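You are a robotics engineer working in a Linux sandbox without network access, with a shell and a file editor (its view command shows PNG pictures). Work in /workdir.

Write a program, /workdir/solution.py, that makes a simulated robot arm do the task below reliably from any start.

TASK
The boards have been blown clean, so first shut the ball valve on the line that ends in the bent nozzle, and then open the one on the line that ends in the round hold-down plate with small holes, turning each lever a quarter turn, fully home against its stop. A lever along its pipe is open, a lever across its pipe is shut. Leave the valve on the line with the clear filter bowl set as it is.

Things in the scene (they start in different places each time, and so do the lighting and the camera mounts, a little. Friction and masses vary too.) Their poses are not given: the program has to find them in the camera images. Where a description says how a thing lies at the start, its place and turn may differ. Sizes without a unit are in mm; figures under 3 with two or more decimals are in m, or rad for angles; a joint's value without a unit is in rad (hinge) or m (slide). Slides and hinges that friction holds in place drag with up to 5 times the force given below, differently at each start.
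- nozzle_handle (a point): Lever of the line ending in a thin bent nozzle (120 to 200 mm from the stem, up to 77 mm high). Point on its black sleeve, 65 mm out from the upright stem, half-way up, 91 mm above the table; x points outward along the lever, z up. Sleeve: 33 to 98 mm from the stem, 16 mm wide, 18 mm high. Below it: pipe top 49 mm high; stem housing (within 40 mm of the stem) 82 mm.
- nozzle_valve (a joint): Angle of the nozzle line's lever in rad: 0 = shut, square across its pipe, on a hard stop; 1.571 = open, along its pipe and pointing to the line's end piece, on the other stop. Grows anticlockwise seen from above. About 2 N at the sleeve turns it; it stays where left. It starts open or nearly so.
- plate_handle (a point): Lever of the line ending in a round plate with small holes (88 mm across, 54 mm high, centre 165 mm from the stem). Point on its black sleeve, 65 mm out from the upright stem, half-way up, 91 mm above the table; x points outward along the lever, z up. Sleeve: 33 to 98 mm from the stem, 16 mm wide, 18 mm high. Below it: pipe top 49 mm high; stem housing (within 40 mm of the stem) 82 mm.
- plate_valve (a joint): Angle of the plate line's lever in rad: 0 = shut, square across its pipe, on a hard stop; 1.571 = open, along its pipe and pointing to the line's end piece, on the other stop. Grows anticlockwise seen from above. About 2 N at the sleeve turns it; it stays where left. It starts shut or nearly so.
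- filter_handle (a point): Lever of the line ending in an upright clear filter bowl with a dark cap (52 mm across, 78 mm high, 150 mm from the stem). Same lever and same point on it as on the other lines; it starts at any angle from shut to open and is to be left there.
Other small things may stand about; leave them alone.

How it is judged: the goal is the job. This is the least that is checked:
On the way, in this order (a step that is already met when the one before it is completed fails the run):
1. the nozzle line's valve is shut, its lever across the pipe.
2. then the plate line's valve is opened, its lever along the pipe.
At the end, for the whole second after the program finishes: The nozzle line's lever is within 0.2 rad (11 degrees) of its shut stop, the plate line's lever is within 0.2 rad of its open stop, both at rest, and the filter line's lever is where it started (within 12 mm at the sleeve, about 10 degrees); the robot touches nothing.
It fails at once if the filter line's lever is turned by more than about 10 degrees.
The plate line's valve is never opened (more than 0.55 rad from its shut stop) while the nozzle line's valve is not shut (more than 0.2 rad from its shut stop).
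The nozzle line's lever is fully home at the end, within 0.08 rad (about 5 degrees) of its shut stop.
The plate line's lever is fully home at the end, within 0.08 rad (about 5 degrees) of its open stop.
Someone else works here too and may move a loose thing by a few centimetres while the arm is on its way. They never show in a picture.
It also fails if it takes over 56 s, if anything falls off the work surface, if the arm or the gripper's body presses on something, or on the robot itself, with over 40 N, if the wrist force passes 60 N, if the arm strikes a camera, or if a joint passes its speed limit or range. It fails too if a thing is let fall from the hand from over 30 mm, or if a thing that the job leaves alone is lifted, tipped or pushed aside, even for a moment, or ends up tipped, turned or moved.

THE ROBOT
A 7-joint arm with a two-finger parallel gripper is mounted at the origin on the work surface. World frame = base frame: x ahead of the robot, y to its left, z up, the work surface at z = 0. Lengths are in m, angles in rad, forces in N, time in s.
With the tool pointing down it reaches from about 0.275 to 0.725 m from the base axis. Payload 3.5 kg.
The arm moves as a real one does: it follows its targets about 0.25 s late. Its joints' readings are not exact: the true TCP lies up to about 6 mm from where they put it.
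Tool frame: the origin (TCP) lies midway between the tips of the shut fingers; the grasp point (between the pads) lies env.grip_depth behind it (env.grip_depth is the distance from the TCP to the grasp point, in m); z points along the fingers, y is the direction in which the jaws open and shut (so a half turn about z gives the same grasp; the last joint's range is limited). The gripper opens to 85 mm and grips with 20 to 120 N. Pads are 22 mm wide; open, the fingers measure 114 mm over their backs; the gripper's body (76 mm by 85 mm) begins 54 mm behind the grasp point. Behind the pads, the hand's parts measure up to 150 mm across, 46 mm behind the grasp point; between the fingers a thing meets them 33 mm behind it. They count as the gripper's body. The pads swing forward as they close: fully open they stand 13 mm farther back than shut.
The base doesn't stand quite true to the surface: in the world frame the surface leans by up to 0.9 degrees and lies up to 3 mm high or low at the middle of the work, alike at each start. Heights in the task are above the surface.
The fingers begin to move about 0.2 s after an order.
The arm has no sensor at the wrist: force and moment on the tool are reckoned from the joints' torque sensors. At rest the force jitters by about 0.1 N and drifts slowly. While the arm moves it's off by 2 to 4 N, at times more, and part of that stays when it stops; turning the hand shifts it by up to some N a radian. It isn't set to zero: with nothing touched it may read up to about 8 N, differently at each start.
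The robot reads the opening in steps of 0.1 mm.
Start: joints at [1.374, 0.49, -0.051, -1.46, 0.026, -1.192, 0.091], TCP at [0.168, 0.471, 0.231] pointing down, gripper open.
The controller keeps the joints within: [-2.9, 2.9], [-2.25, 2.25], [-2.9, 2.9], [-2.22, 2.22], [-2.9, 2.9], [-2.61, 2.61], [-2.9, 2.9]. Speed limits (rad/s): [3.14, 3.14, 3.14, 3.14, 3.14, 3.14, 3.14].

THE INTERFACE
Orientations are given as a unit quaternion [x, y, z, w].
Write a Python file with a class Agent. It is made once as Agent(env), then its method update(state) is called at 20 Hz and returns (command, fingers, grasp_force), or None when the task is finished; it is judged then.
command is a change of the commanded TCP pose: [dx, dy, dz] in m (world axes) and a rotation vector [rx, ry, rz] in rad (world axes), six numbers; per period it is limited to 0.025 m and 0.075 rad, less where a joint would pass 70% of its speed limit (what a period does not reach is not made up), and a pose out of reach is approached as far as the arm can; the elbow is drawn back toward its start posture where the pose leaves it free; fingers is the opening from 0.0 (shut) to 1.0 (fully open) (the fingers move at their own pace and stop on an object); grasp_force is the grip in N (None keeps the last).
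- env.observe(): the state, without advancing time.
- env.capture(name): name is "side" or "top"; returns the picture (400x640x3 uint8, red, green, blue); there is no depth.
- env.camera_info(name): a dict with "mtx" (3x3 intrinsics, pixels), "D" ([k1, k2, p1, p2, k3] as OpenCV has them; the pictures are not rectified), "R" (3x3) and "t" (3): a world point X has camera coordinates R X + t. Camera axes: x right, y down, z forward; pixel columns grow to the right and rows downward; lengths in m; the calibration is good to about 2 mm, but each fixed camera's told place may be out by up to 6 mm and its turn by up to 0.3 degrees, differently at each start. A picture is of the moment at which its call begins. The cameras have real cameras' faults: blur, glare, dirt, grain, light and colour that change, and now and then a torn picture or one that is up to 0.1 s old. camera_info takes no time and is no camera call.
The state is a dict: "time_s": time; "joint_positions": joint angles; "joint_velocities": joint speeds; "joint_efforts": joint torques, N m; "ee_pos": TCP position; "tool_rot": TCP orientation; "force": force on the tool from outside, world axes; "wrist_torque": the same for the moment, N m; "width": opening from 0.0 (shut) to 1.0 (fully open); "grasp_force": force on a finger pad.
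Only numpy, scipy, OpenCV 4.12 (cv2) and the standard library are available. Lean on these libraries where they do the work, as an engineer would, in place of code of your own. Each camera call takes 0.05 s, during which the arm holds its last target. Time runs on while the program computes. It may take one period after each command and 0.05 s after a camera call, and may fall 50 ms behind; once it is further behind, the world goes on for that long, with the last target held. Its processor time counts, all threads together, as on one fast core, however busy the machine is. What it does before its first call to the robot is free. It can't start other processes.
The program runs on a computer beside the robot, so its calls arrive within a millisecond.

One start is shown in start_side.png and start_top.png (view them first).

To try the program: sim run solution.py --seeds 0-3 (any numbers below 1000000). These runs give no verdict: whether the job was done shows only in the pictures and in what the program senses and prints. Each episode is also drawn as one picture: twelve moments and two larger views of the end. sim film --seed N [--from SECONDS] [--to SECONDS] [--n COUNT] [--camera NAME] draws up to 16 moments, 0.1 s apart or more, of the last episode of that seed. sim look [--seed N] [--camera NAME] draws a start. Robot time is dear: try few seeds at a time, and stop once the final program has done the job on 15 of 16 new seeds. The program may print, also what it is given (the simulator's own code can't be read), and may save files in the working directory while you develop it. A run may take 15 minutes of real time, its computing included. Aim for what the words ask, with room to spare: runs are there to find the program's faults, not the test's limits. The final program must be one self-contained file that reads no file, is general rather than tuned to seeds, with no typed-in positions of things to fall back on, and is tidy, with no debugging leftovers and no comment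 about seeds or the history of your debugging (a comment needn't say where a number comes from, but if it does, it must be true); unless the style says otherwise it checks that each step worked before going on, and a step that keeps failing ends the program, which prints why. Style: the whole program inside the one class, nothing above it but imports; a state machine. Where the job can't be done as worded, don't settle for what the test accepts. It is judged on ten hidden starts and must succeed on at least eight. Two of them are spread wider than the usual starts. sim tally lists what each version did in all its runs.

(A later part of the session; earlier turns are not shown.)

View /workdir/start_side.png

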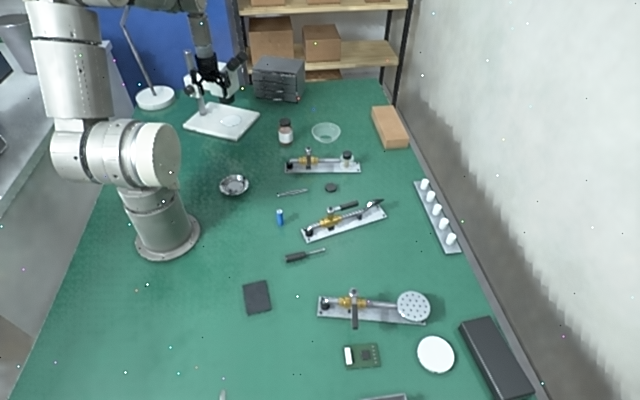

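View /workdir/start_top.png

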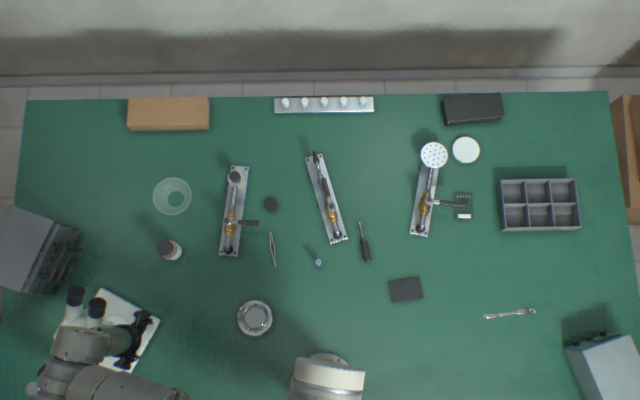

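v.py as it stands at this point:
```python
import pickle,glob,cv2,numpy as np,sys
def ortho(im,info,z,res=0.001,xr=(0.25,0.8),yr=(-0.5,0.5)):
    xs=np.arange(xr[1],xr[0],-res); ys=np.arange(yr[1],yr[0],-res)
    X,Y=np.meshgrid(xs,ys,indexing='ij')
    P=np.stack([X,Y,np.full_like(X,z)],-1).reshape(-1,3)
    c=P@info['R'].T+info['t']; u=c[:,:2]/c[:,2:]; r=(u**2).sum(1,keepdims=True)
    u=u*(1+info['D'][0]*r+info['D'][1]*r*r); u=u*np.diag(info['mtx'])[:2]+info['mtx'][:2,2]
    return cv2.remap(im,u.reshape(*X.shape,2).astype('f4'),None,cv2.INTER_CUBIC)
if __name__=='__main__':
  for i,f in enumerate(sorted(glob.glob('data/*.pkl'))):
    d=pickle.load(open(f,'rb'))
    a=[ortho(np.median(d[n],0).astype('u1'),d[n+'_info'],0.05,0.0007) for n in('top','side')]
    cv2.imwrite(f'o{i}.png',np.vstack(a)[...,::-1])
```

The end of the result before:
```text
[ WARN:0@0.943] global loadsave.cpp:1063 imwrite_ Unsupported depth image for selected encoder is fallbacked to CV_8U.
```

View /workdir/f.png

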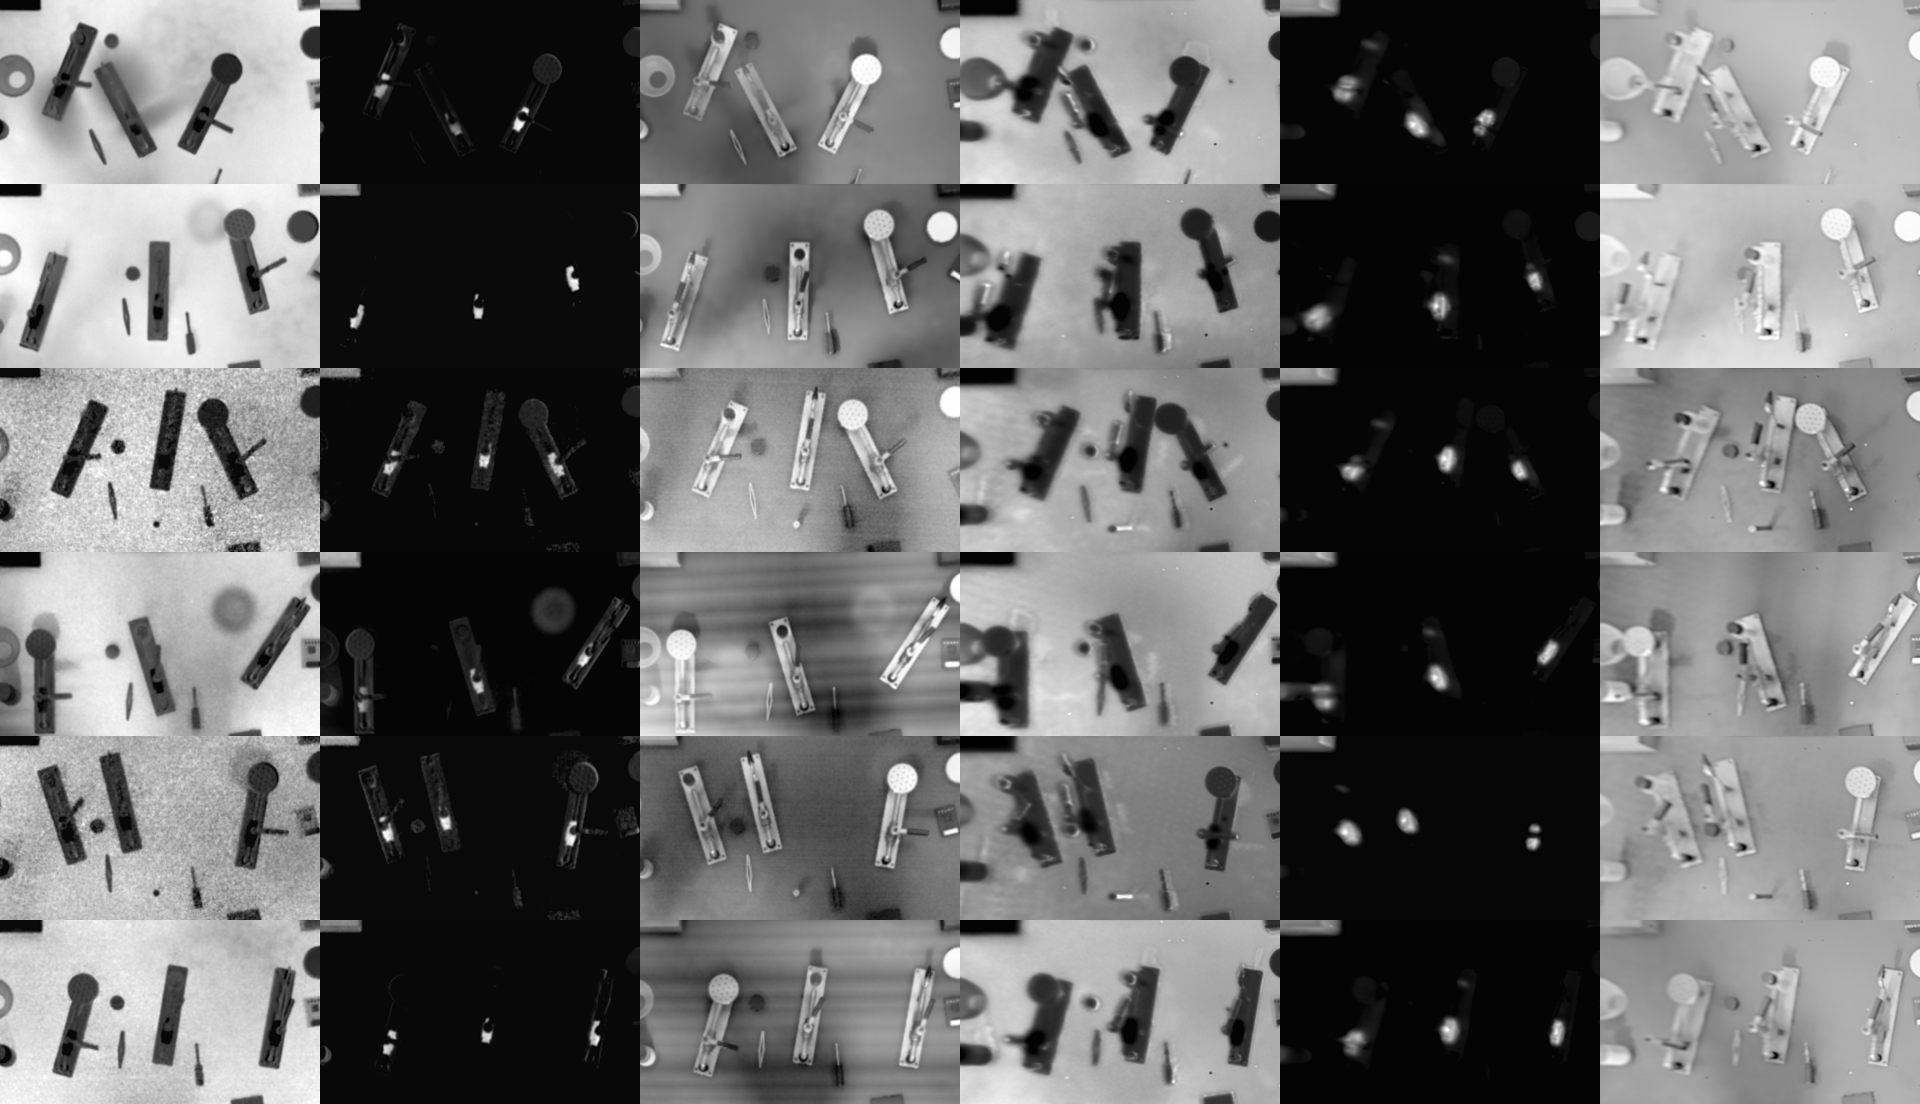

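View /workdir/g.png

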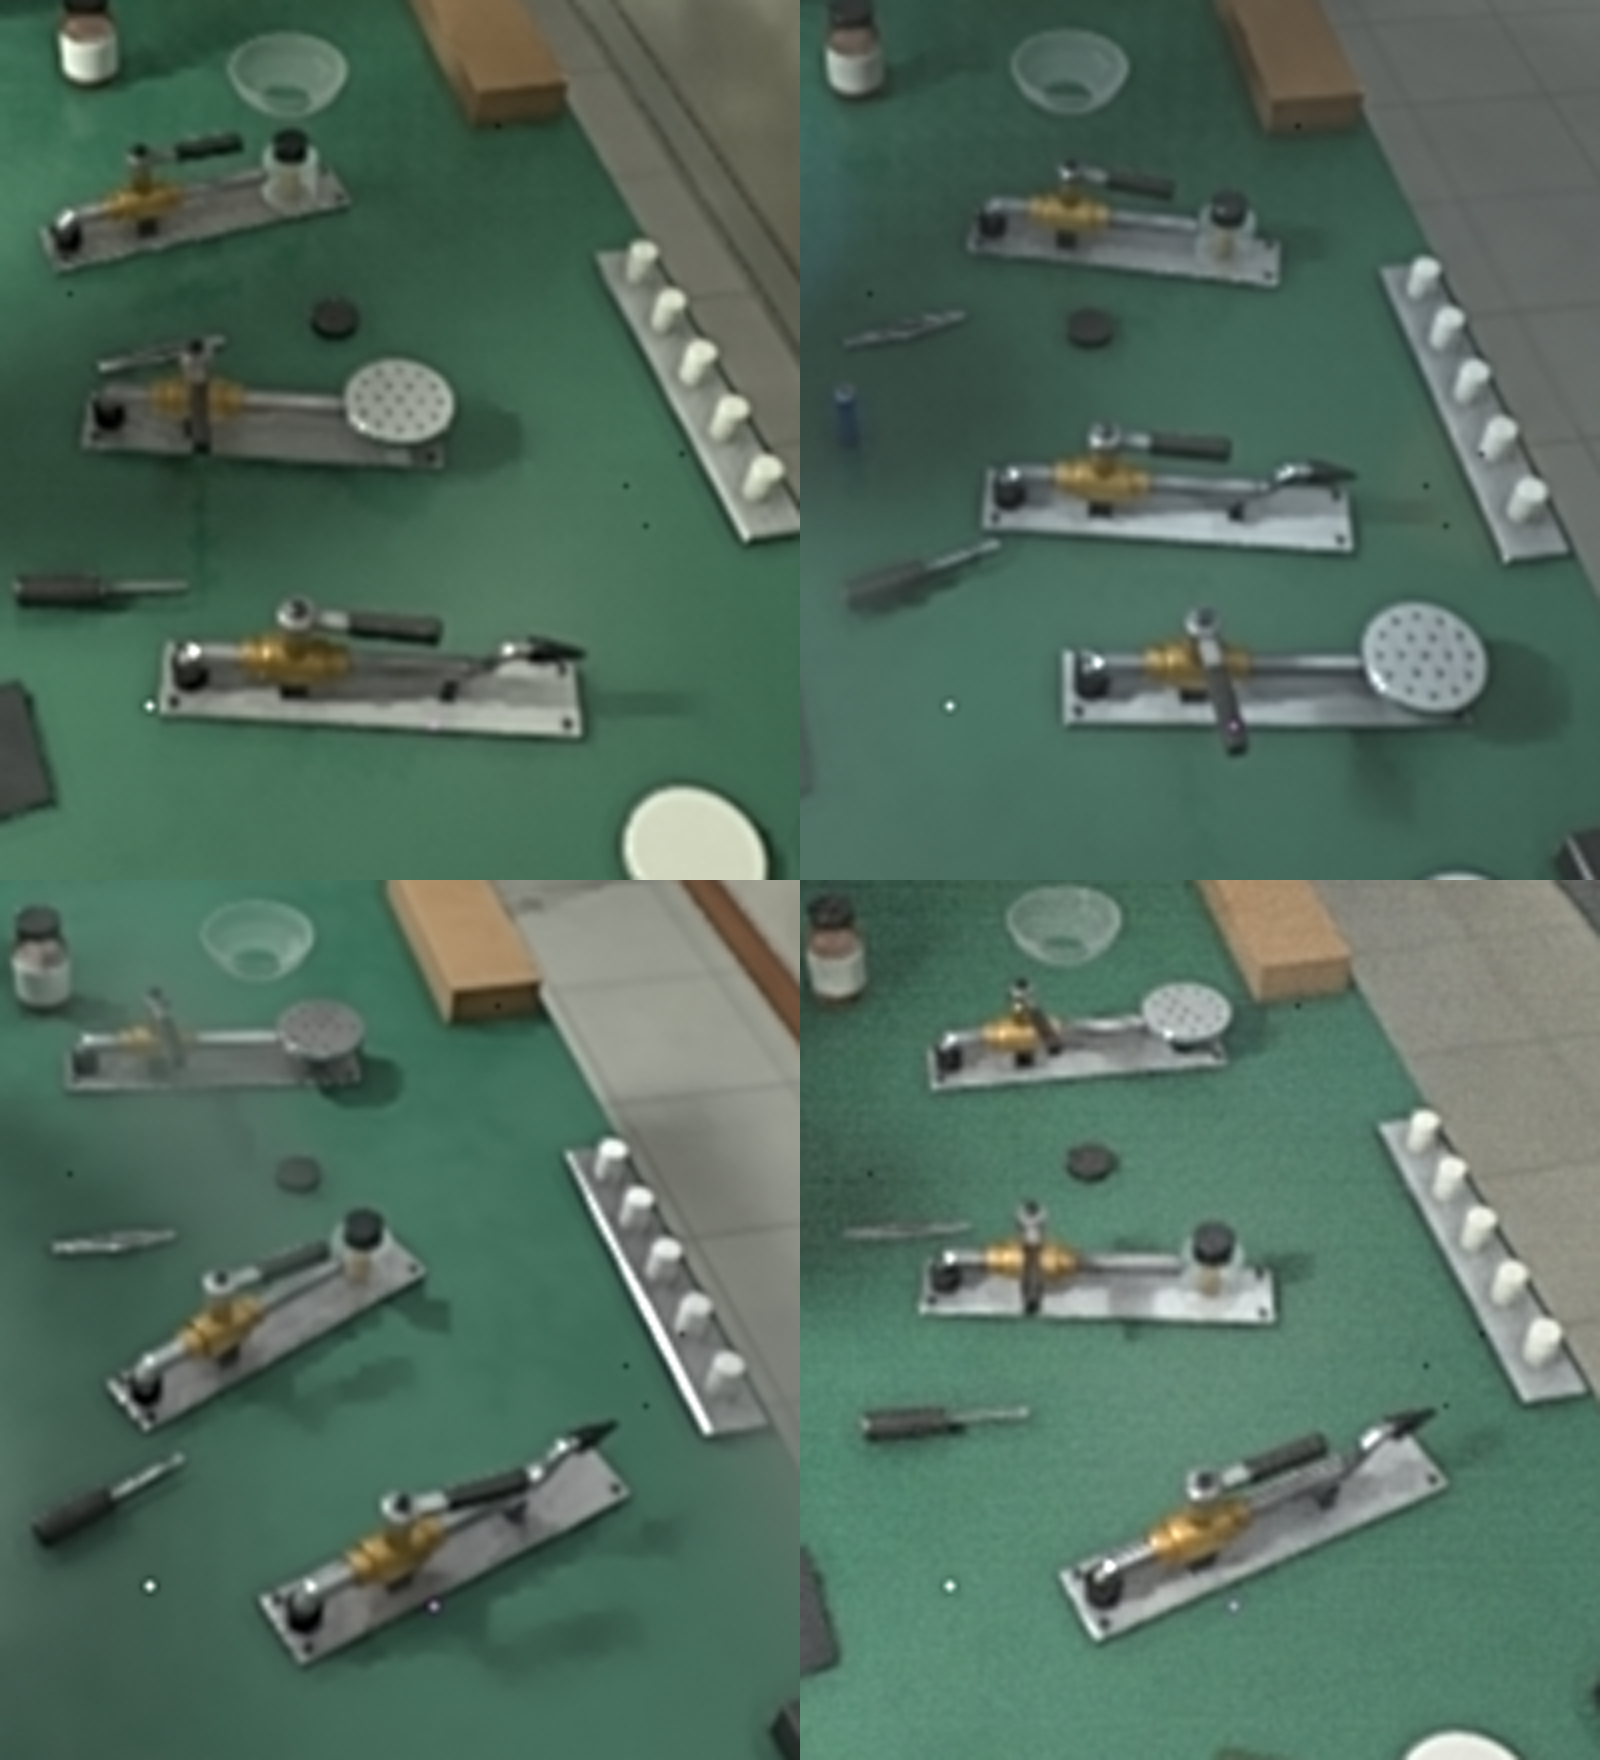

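```bash
cd /workdir; cat > vis.py <<'E'
import itertools, time
import cv2, numpy as np
from scipy.optimize import minimize
cv2.setNumThreads(1)
class V:
    MAT, STEEL, BRASS, BLACK, WHITE = (65,125,100),(140,142,145),(170,130,50),(55,57,60),(200,205,205)
    KINDS=('nozzle','plate','filter')
    def __init__(self):
        self.build()
    @staticmethod
    def box(x,y,z):
        return 1e-3*np.array(list(itertools.product(x,y,z)),float)
    @staticmethod
    def rod(a,b,r):
        a,b=np.array(a,float),np.array(b,float)
        u,v=np.linalg.svd((b-a)[None])[2][1:]
        t=np.linspace(0,2*np.pi,14,endpoint=False)[:,None]
        ring=r*(np.cos(t)*u+np.sin(t)*v)
        return 1e-3*np.vstack([a+ring,b+ring])
    def build(s,x0=-97,x1=198,w=29,bz=7,gx=-78,pz=40,hz=96,nx=195,nz=66,fr=18):
        box,rod=s.box,s.rod
        s.body=[(box((x0,x1),(-w,w),(0,bz)),s.STEEL),
            (rod((gx,0,7),(gx,0,22),14),s.BLACK),
            (box((-10,10),(-12,12),(7,25)),s.BLACK),
            (rod((gx-5,0,pz),(122,0,pz),8),s.STEEL),
            (rod((-37,0,pz),(37,0,pz),13),s.BRASS),
            (rod((-18,0,pz),(18,0,pz),17),s.BRASS),
            (rod((0,0,50),(0,0,82),9),s.BRASS)]
        s.ends={'plate':[(rod((165,0,46),(165,0,54),44),s.WHITE)],
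            'filter':[(rod((150,0,7),(150,0,64),24),s.STEEL),(rod((150,0,64),(150,0,78),fr),s.BLACK)],
            'nozzle':[(rod((120,0,pz),(160,0,70),5),s.STEEL),(rod((162,0,70),(nx,0,nz),7),s.BLACK)]}
        s.lever=[(box((0,35),(-8,8),(88,94)),s.STEEL),(rod((0,0,84),(0,0,hz),13),s.STEEL),
            (rod((0,0,hz),(0,0,hz+6),5),s.BLACK),(box((33,98),(-8,8),(82,100)),s.BLACK)]
    @staticmethod
    def features(im):
        r,g,b=cv2.split(cv2.log(cv2.GaussianBlur(im.astype(np.float32),(0,0),.7)+10))
        return cv2.merge([g-r,(r+g)/2-b,(r+g+b)/3])
    @staticmethod
    def project(cam,P):
        c=P@cam['R'].T+cam['t']; u=c[:,:2]/c[:,2:]; r=(u*u).sum(1,keepdims=True)
        D=cam['D']; u=u*(1+r*(D[0]+r*(D[1]+r*D[4])))
        return u*np.diag(cam['mtx'])[:2]+cam['mtx'][:2,2]
    @staticmethod
    def place(P,x,y,a):
        c,s=np.cos(a),np.sin(a)
        return P@np.array([[c,s,0],[-s,c,0],[0,0,1]])+(x,y,0)
    def polys(s,cam,kind,p):
        x,y,h,a=p
        fixed=s.body+s.ends[kind]
        P=np.vstack([s.place(np.vstack([q for q,_ in fixed]),x,y,h),s.place(np.vstack([q for q,_ in s.lever]),x,y,h+a-np.pi/2)])
        uv=s.project(cam,P); i=0; out=[]
        for q,c in fixed+s.lever:
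            out.append((uv[i:i+len(q)],c)); i+=len(q)
        return out
    def candidates(s,views,n=5):
        step=.005
        xs,ys=np.arange(.1,1.0,step),np.arange(-.7,.7,step)
        X,Y=np.meshgrid(xs,ys)
        def plan(ch,z):
            P=np.column_stack([X.ravel(),Y.ravel(),np.full(X.size,z)])
            return sum(w*cv2.remap(v['feat'][...,ch],s.project(v,P).reshape(*X.shape,2).astype(np.float32),None,cv2.INTER_LINEAR,borderMode=cv2.BORDER_REPLICATE) for v,w in zip(views,(.6,.4)))
        green,yellow=plan(0,.01),plan(1,.04)
        brass=cv2.GaussianBlur(yellow,(0,0),2.5)-cv2.GaussianBlur(yellow,(0,0),7)
        brass[(np.hypot(X,Y)<.25)|(np.hypot(X,Y)>.85)]=0
        peaks=np.argwhere((brass==cv2.dilate(brass,np.ones((15,15))))&(brass>0))
        peaks=sorted(peaks,key=lambda p:-brass[tuple(p)])[:15]
        H=np.radians(np.arange(-180,180,3.))[:,None]
        along=np.arange(-.09,.19,.01)
        out=[]
        for i,j in peaks:
            def strip(off):
                u=j+(along*np.cos(H)-off*np.sin(H))/step; v=i+(along*np.sin(H)+off*np.cos(H))/step
                return cv2.remap(green,u.astype('f4'),v.astype('f4'),cv2.INTER_LINEAR,borderMode=cv2.BORDER_REPLICATE).mean(1)
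            c=np.minimum(strip(-.05),strip(.05))-(strip(-.015)+strip(.015))/2
            out.append((max(c.max(),0)*brass[i,j],xs[j],ys[i],H[c.argmax(),0]))
        return sorted(out,reverse=True)[:n]
    def window(s,view,p):
        x,y,h=p[:3]
        outline=np.vstack([s.box((-115,222),(-52,52),(0,60)),s.box((-20,110),(-112,20),(90,100))])
        uv=s.project(view,s.place(outline,x,y,h))
        lo=np.clip(uv.min(0),0,(630,390)).astype(int); hi=np.clip(uv.max(0)+1,lo+5,(640,400)).astype(int)
        mask=np.zeros((hi-lo)[::-1],np.uint8)
        for part in (uv[:8],uv[8:]):
            cv2.fillConvexPoly(mask,cv2.convexHull((part-lo).astype(np.int32)),1)
        idx=np.flatnonzero(mask)
        return view,lo,hi-lo,idx,s.unit(view['feat'][lo[1]:hi[1],lo[0]:hi[0]],idx)
    @staticmethod
    def unit(f,idx):
        a=np.ascontiguousarray(f.reshape(-1,3).take(idx,0).T); a-=a.mean(1,keepdims=True)
        return a/(np.sqrt((a*a).sum(1,keepdims=True))+1e-6)
    def render(s,win,kind,p):
        view,lo,size,idx,obs=win
        k=3
        im=cv2.rectangle(np.empty((size[1]*k,size[0]*k,3),np.uint8),(0,0),(int(size[0]*k),int(size[1]*k)),s.MAT,-1)
        for uv,c in s.polys(view,kind,p):
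            cv2.fillConvexPoly(im,cv2.convexHull((((uv-lo+.5)*k-.5)*16).astype(np.int32)),c,shift=4)
        return cv2.resize(im,tuple(size),interpolation=cv2.INTER_AREA)
    def match(s,win,kind,p):
        return float((s.unit(s.features(s.render(win,kind,p)),win[3])*win[4]).sum())/3
    def refine(s,win,kind,p,n=60):
        sc=np.array([.005,.005,.04,.1])
        r=minimize(lambda d:-s.match(win,kind,p+d*sc),np.zeros(4),method='Nelder-Mead',options=dict(initial_simplex=np.vstack([np.zeros(4),np.eye(4)]),maxfev=n,xatol=.05,fatol=1e-3))
        return p+r.x*sc,-r.fun
if __name__=='__main__':
    import pickle,glob
    from v import ortho
    s=V(); tiles=[]; res={}
    for f in sorted(glob.glob('data/s*.pkl')):
        d=pickle.load(open(f,'rb')); t=time.process_time()
        views=[dict(d[n+'_info'],feat=s.features(np.median(d[n],0))) for n in('top','side')]
        c=s.candidates(views); print(f,np.round([x[0]*100 for x in c],2),round(time.process_time()-t,2))
        res[f]=[]
        for _,x,y,h in c[:3]:
            ws=[s.window(v,(x,y,h)) for v in views]
            ps=[s.refine(w,'nozzle',np.array([x,y,h,.8]),40)[0] for w in ws]
            ws=[s.window(v,p) for v,p in zip(views,ps)]
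            A=np.linspace(0,np.pi/2,12)
            a=A[np.argmax([sum(s.match(w,'nozzle',[*p[:3],a]) for w,p in zip(ws,ps)) for a in A])]
            ks=np.array([[s.match(w,k,[*p[:3],a]) for k in s.KINDS] for w,p in zip(ws,ps)])
            k=s.KINDS[ks.sum(0).argmax()]
            r=[s.refine(w,k,np.array([*p[:3],a]),80) for w,p in zip(ws,ps)]
            print('  ',k,(ks-ks.max(1,keepdims=True)).round(2).ravel(),r[0][0].round(3),(r[1][0]-r[0][0]).round(3),round(r[0][1],2),round(r[1][1],2))
            res[f].append((k,r[0][0],r[1][0]))
        print('  t',round(time.process_time()-t,2))
    pickle.dump(res,open('res.pkl','wb'))
E
OMP_NUM_THREADS=1 python3 vis.py
```

```text
data/s000.pkl [6.4  5.06 3.84 1.22 0.78] 0.09
   plate [-0.14  0.   -0.19 -0.1   0.   -0.12] [ 0.495 -0.124 -0.471  0.005] [-0.007  0.001  0.026 -0.   ] 0.93 0.91
   nozzle [ 0.   -0.02 -0.05  0.   -0.03 -0.03] [0.485 0.083 0.484 1.575] [-0.008 -0.     0.016 -0.081] 0.82 0.81
   filter [-0.02 -0.07  0.   -0.02 -0.09  0.  ] [ 0.598  0.298 -0.384  0.217] [-0.008 -0.002 -0.007 -0.004] 0.83 0.85
  t 0.41
data/s001.pkl [7.56 5.88 4.55 0.71 0.56] 0.07
   nozzle [ 0.   -0.08 -0.04  0.   -0.06 -0.02] [ 0.469 -0.368  0.05   1.376] [ 0.005 -0.011 -0.001 -0.104] 0.85 0.83
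   filter [-0.02 -0.08  0.    0.   -0.1  -0.  ] [ 0.556  0.299 -0.011  0.665] [ 0.006 -0.014 -0.012 -0.018] 0.8 0.74
   plate [-0.06  0.   -0.09  0.   -0.03 -0.01] [0.433 0.068 0.5   0.161] [ 0.005 -0.011 -0.005 -0.048] 0.88 0.68
  t 0.39
data/s002.pkl [9.6  9.57 7.47 1.66 0.42] 0.09
   filter [ 0.   -0.05 -0.   -0.03 -0.09  0.  ] [ 0.525 -0.255 -0.396  0.979] [-0.001  0.008  0.012  0.005] 0.84 0.87
   nozzle [ 0.   -0.07 -0.06  0.   -0.05 -0.02] [ 0.448  0.058 -0.132  1.458] [-0.002  0.007  0.015 -0.036] 0.91 0.83
   plate [-0.09  0.   -0.13 -0.06  0.   -0.07] [ 0.622  0.325 -0.2    0.105] [-0.002  0.005  0.036 -0.032] 0.89 0.75
  t 0.42
data/s003.pkl [8.17 7.65 7.14 1.53 0.7 ] 0.1
   filter [-0.03 -0.1   0.   -0.03 -0.11  0.  ] [0.475 0.262 0.164 1.454] [-0.    -0.003  0.005  0.014] 0.89 0.81
   nozzle [ 0.   -0.15 -0.04  0.   -0.05 -0.04] [ 0.514 -0.256 -0.245  1.645] [ 0.001  0.007 -0.001 -0.165] 0.86 0.83
   plate [-0.16  0.   -0.21 -0.1   0.   -0.11] [ 0.485  0.002 -0.258  0.103] [ 0.002  0.004  0.014 -0.024] 0.95 0.9
  t 0.42
data/s004.pkl [10.59 10.1   9.34  1.38  1.03] 0.09
   filter [-0.02 -0.13  0.   -0.03 -0.08  0.  ] [ 0.57  -0.283  0.041  0.564] [ 0.004  0.003  0.014 -0.037] 0.87 0.85
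   nozzle [ 0.   -0.09 -0.06  0.   -0.07 -0.03] [ 0.518 -0.061  0.165  1.613] [ 0.002  0.003  0.014 -0.085] 0.91 0.88
   plate [-0.13  0.   -0.18 -0.13  0.   -0.13] [ 0.634  0.13  -0.027  0.141] [0.001 0.003 0.014 0.017] 0.93 0.88
  t 0.39
data/s005.pkl [8.72 6.16 5.54 0.84 0.69] 0.1
   plate [-0.09  0.   -0.12 -0.11  0.   -0.14] [ 0.571 -0.28   0.267  0.204] [ 0.002  0.006  0.016 -0.044] 0.92 0.92
   filter [-0.03 -0.13  0.   -0.03 -0.13  0.  ] [ 0.486  0.006 -0.02   1.34 ] [-0.     0.005  0.007  0.028] 0.88 0.86
   nozzle [ 0.   -0.04 -0.05  0.   -0.05 -0.04] [ 0.457  0.375 -0.306  1.511] [-0.004  0.007  0.017 -0.04 ] 0.81 0.78
  t 0.39
data/s006.pkl [9.51 8.32 5.86 1.82 0.82] 0.09
   plate [-0.13  0.   -0.17 -0.09  0.   -0.12] [ 0.545 -0.392 -0.068  0.218] [ 0.003  0.012  0.019 -0.079] 0.83 0.91
   filter [-0.03 -0.13  0.   -0.03 -0.15  0.  ] [0.582 0.026 0.464 0.067] [ 0.005  0.01   0.007 -0.021] 0.87 0.87
   nozzle [ 0.   -0.09 -0.05  0.   -0.09 -0.03] [ 0.485  0.329 -0.235  1.609] [ 0.005  0.007  0.002 -0.13 ] 0.89 0.87
  t 0.4
data/s007.pkl [8.03 7.35 6.94 0.95 0.86] 0.07
   nozzle [ 0.   -0.08 -0.07  0.   -0.02 -0.03] [0.498 0.119 0.426 1.482] [-0.005  0.007  0.009 -0.057] 0.88 0.74
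   plate [-0.13  0.   -0.17 -0.08  0.   -0.1 ] [ 0.574 -0.165 -0.113  0.081] [-0.004  0.008  0.021 -0.026] 0.9 0.88
   filter [-0.02 -0.08  0.   -0.02 -0.11  0.  ] [0.493 0.271 0.149 0.828] [-0.005  0.004 -0.006  0.055] 0.82 0.86
  t 0.36
data/s008.pkl [8.14 8.1  7.57 1.48 0.78] 0.08
   nozzle [ 0.   -0.09 -0.06  0.   -0.07 -0.04] [ 0.492 -0.302 -0.194  1.634] [-0.002 -0.001  0.01  -0.147] 0.87 0.9
   filter [-0.01 -0.06  0.   -0.01 -0.07  0.  ] [ 0.561 -0.011 -0.332  0.641] [-0.002 -0.001  0.    -0.002] 0.85 0.87
   plate [-0.13  0.   -0.18 -0.1   0.   -0.1 ] [0.526 0.277 0.316 0.026] [-0.002 -0.006  0.003 -0.02 ] 0.91 0.89
  t 0.36
data/s009.pkl [9.53 6.47 6.37 0.88 0.66] 0.08
   nozzle [ 0.   -0.14 -0.05  0.   -0.09 -0.03] [ 0.594 -0.014 -0.171  1.54 ] [-0.014  0.003  0.031 -0.066] 0.88 0.82
   plate [-0.1   0.   -0.14 -0.12  0.   -0.14] [ 0.564 -0.23   0.453  0.215] [-0.011  0.006  0.022 -0.029] 0.91 0.87
   filter [-0.04 -0.13  0.   -0.04 -0.14  0.  ] [ 0.57   0.27  -0.405  0.473] [-0.014  0.003  0.009  0.048] 0.87 0.85
  t 0.37
data/s010.pkl [7.01 6.84 6.15 1.05 0.72] 0.08
   plate [-0.1   0.   -0.14 -0.07  0.   -0.1 ] [ 0.612 -0.266 -0.156  0.159] [ 0.     0.012  0.018 -0.012] 0.88 0.88
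   nozzle [ 0.   -0.12 -0.05  0.   -0.09 -0.03] [ 0.575 -0.091 -0.218  1.608] [-0.001  0.013  0.006 -0.122] 0.89 0.88
   filter [-0.01 -0.08  0.   -0.02 -0.1   0.  ] [ 0.601  0.229 -0.288  1.451] [-0.003  0.013 -0.004 -0.023] 0.89 0.9
  t 0.37
data/s011.pkl [4.09 3.27 1.35 0.63 0.3 ] 0.07
   nozzle [ 0.   -0.15 -0.05  0.   -0.09 -0.02] [ 0.545 -0.323 -0.584  1.41 ] [ 0.009  0.005  0.005 -0.051] 0.78 0.88
   filter [-0.03 -0.12  0.   -0.02 -0.06  0.  ] [0.467 0.011 0.298 1.224] [ 0.009  0.006  0.002 -0.049] 0.89 0.84
   plate [-0.06  0.   -0.1  -0.07  0.   -0.05] [0.408 0.357 0.015 0.049] [ 0.011  0.008  0.024 -0.048] 0.75 0.74
  t 0.44
data/s012.pkl [9.73 9.21 8.   1.11 1.08] 0.09
   plate [-0.11  0.   -0.15 -0.12  0.   -0.14] [ 0.585 -0.235  0.196  0.034] [-0.005  0.005  0.021 -0.026] 0.94 0.91
   nozzle [ 0.   -0.09 -0.05  0.   -0.09 -0.02] [ 0.475 -0.088  0.053  1.459] [-0.008  0.004  0.016 -0.065] 0.92 0.87
   filter [-0.03 -0.08  0.   -0.02 -0.11  0.  ] [ 0.552  0.279 -0.026  0.664] [-0.01   0.003  0.005 -0.015] 0.86 0.87
  t 0.41
data/s013.pkl [6.65 6.17 5.78 0.88 0.75] 0.11
   nozzle [ 0.   -0.07 -0.07  0.   -0.08 -0.03] [0.611 0.109 0.241 1.542] [-0.012  0.001  0.004 -0.067] 0.91 0.84
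   filter [-0.02 -0.08  0.   -0.02 -0.11  0.  ] [0.574 0.285 0.317 0.613] [-0.011 -0.001 -0.004 -0.022] 0.87 0.88
   plate [-0.14  0.   -0.19 -0.1   0.   -0.13] [ 0.561 -0.276 -0.185  0.076] [-0.011  0.003  0.019 -0.017] 0.9 0.91
  t 0.44
data/s014.pkl [8.31 7.48 6.42 0.83 0.54] 0.09
   nozzle [ 0.   -0.12 -0.03  0.   -0.07 -0.02] [ 0.473 -0.347  0.134  1.474] [-0.001 -0.002  0.003 -0.018] 0.84 0.86
   plate [-0.12  0.   -0.16 -0.08  0.   -0.09] [ 0.644  0.012 -0.219  0.069] [ 0.    -0.005  0.017 -0.058] 0.93 0.85
   filter [-0.02 -0.07  0.   -0.03 -0.1   0.  ] [ 0.616  0.29  -0.373  0.308] [ 0.    -0.01   0.014  0.027] 0.88 0.8
  t 0.44
data/s015.pkl [12.28  8.4   5.64  0.99  0.79] 0.1
   nozzle [ 0.   -0.09 -0.04  0.   -0.08 -0.03] [ 0.606 -0.261  0.321  1.368] [-0.002  0.001  0.001 -0.127] 0.92 0.83
   filter [-0.02 -0.05  0.   -0.03 -0.08  0.  ] [ 0.517 -0.031  0.444  1.353] [-0.002 -0.    -0.001  0.017] 0.9 0.83
   plate [-0.09  0.   -0.13 -0.   -0.    0.  ] [ 0.518  0.351 -0.117  0.196] [-0.002 -0.003 -0.003  0.041] 0.88 0.72
  t 0.47
data/s016.pkl [8.69 8.49 7.43 1.12 1.03] 0.13
   nozzle [ 0.   -0.06 -0.06  0.   -0.05 -0.03] [ 0.612 -0.036  0.375  1.569] [ 0.004  0.008  0.014 -0.072] 0.9 0.83
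   plate [-0.11  0.   -0.14 -0.1   0.   -0.12] [ 0.46  -0.359  0.152  0.146] [ 0.006  0.008  0.021 -0.043] 0.92 0.91
   filter [-0.03 -0.06  0.   -0.02 -0.11  0.  ] [0.57  0.259 0.009 1.471] [ 0.002  0.005 -0.001  0.061] 0.83 0.82
  t 0.5
data/s017.pkl [7.95 7.44 6.99 1.41 0.48] 0.09
   nozzle [ 0.   -0.11 -0.04  0.   -0.08 -0.04] [ 0.589 -0.266  0.256  1.626] [ 0.006 -0.004  0.002 -0.108] 0.87 0.85
   plate [-0.11  0.   -0.16 -0.09  0.   -0.08] [ 0.565  0.322 -0.059  0.19 ] [ 0.005 -0.007  0.009  0.067] 0.92 0.9
   filter [-0.03 -0.08  0.   -0.02 -0.09  0.  ] [ 0.519  0.016 -0.246  0.039] [ 0.006 -0.006  0.005  0.011] 0.88 0.86
  t 0.46
data/s018.pkl [7.99 7.91 5.15 1.1  1.09] 0.12
   nozzle [ 0.   -0.07 -0.05  0.   -0.03 -0.03] [ 0.505 -0.34   0.272  1.559] [-0.001  0.007  0.005 -0.019] 0.88 0.84
   filter [-0.02 -0.1   0.   -0.03 -0.09  0.  ] [ 0.575 -0.033  0.149  0.018] [-0.     0.008  0.003 -0.035] 0.89 0.8
   plate [-0.12  0.   -0.16  0.   -0.03 -0.02] [ 0.439  0.171 -0.604  0.187] [-0.002  0.009  0.003 -0.029] 0.9 0.78
  t 0.52
data/s019.pkl [7.93 7.9  7.86 1.33 0.76] 0.09
   plate [-0.12  0.   -0.17 -0.12  0.   -0.13] [ 0.58   0.005 -0.209  0.136] [-0.001 -0.003  0.017 -0.033] 0.94 0.92
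   nozzle [ 0.   -0.11 -0.05  0.   -0.07 -0.03] [ 0.536 -0.278 -0.446  1.609] [-0.001 -0.003  0.002 -0.181] 0.82 0.88
   filter [-0.02 -0.08  0.   -0.02 -0.13  0.  ] [0.569 0.276 0.181 0.634] [-0.002 -0.004 -0.007  0.021] 0.9 0.9
  t 0.42
data/s020.pkl [9.46 7.22 5.48 1.15 0.81] 0.09
   nozzle [ 0.   -0.12 -0.03  0.   -0.07 -0.04] [ 0.514 -0.35  -0.175  1.362] [ 0.002  0.007  0.01  -0.125] 0.81 0.85
   filter [-0.01 -0.06  0.   -0.01 -0.04  0.  ] [ 0.523 -0.022 -0.163  1.257] [ 0.001  0.003  0.008 -0.037] 0.85 0.85
   plate [-0.07  0.   -0.1  -0.05  0.   -0.05] [ 0.486  0.275 -0.272 -0.   ] [ 0.    -0.002  0.022  0.011] 0.91 0.82
  t 0.46
data/s021.pkl [10.49  8.3   7.1   1.59  0.7 ] 0.1
   nozzle [ 0.   -0.15 -0.04  0.   -0.09 -0.03] [ 0.611  0.149 -0.238  1.53 ] [-0.012 -0.011  0.008 -0.031] 0.92 0.87
   filter [-0.   -0.05  0.   -0.02 -0.04  0.  ] [ 0.416 -0.024  0.116  1.094] [-0.01  -0.009  0.003 -0.05 ] 0.81 0.82
   plate [-0.07  0.   -0.11 -0.1   0.   -0.12] [ 0.612 -0.297  0.1    0.032] [-0.012 -0.005  0.025 -0.033] 0.9 0.82
  t 0.42
data/s022.pkl [9.56 6.86 5.74 0.91 0.62] 0.09
   plate [-0.13  0.   -0.17 -0.08  0.   -0.1 ] [ 0.539 -0.212  0.45   0.071] [-0.001  0.008  0.024 -0.028] 0.91 0.88
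   nozzle [ 0.   -0.11 -0.04  0.   -0.13 -0.04] [ 0.54   0.34  -0.076  1.397] [-0.003  0.006  0.005 -0.084] 0.9 0.81
   filter [-0.03 -0.1   0.   -0.01 -0.16  0.  ] [5.380e-01 1.000e-03 8.500e-02 1.244e+00] [-0.003  0.009  0.003  0.008] 0.84 0.9
  t 0.47
data/s023.pkl [9.75 9.45 7.59 1.66 0.6 ] 0.09
   nozzle [ 0.   -0.13 -0.05  0.   -0.08 -0.02] [ 0.518 -0.031  0.223  1.475] [-0.007  0.005  0.015 -0.117] 0.92 0.83
   filter [-0.02 -0.1   0.   -0.03 -0.15  0.  ] [ 0.576 -0.261 -0.247  0.607] [-0.006  0.005  0.017 -0.008] 0.84 0.88
   plate [-0.12  0.   -0.17 -0.06  0.   -0.06] [ 0.538  0.167 -0.338  0.075] [-0.011  0.003  0.009  0.05 ] 0.94 0.87
  t 0.43
data/s024.pkl [7.77 6.99 6.36 1.6  0.52] 0.07
   nozzle [ 0.   -0.07 -0.06  0.   -0.07 -0.03] [ 0.505 -0.008 -0.579  1.561] [ 0.004 -0.017  0.022 -0.137] 0.88 0.87
   filter [-0.02 -0.13  0.   -0.03 -0.05  0.  ] [ 0.574 -0.255  0.149  0.948] [ 0.004 -0.013  0.012 -0.041] 0.88 0.84
   plate [-0.14  0.   -0.19 -0.08  0.   -0.09] [ 0.414  0.281  0.425 -0.004] [ 0.005 -0.019  0.008 -0.022] 0.91 0.88
  t 0.43
data/s025.pkl [6.53 6.1  5.46 0.93 0.8 ] 0.09
   nozzle [ 0.   -0.13 -0.04  0.   -0.11 -0.01] [0.426 0.013 0.541 1.357] [ 0.008  0.012 -0.005 -0.045] 0.89 0.78
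   plate [-0.08  0.   -0.12 -0.06  0.   -0.08] [ 0.407 -0.272 -0.312  0.15 ] [0.006 0.01  0.01  0.037] 0.9 0.85
   filter [-0.02 -0.06  0.   -0.03 -0.09  0.  ] [0.531 0.209 0.002 0.844] [ 0.011  0.01  -0.003 -0.051] 0.83 0.84
  t 0.41
```

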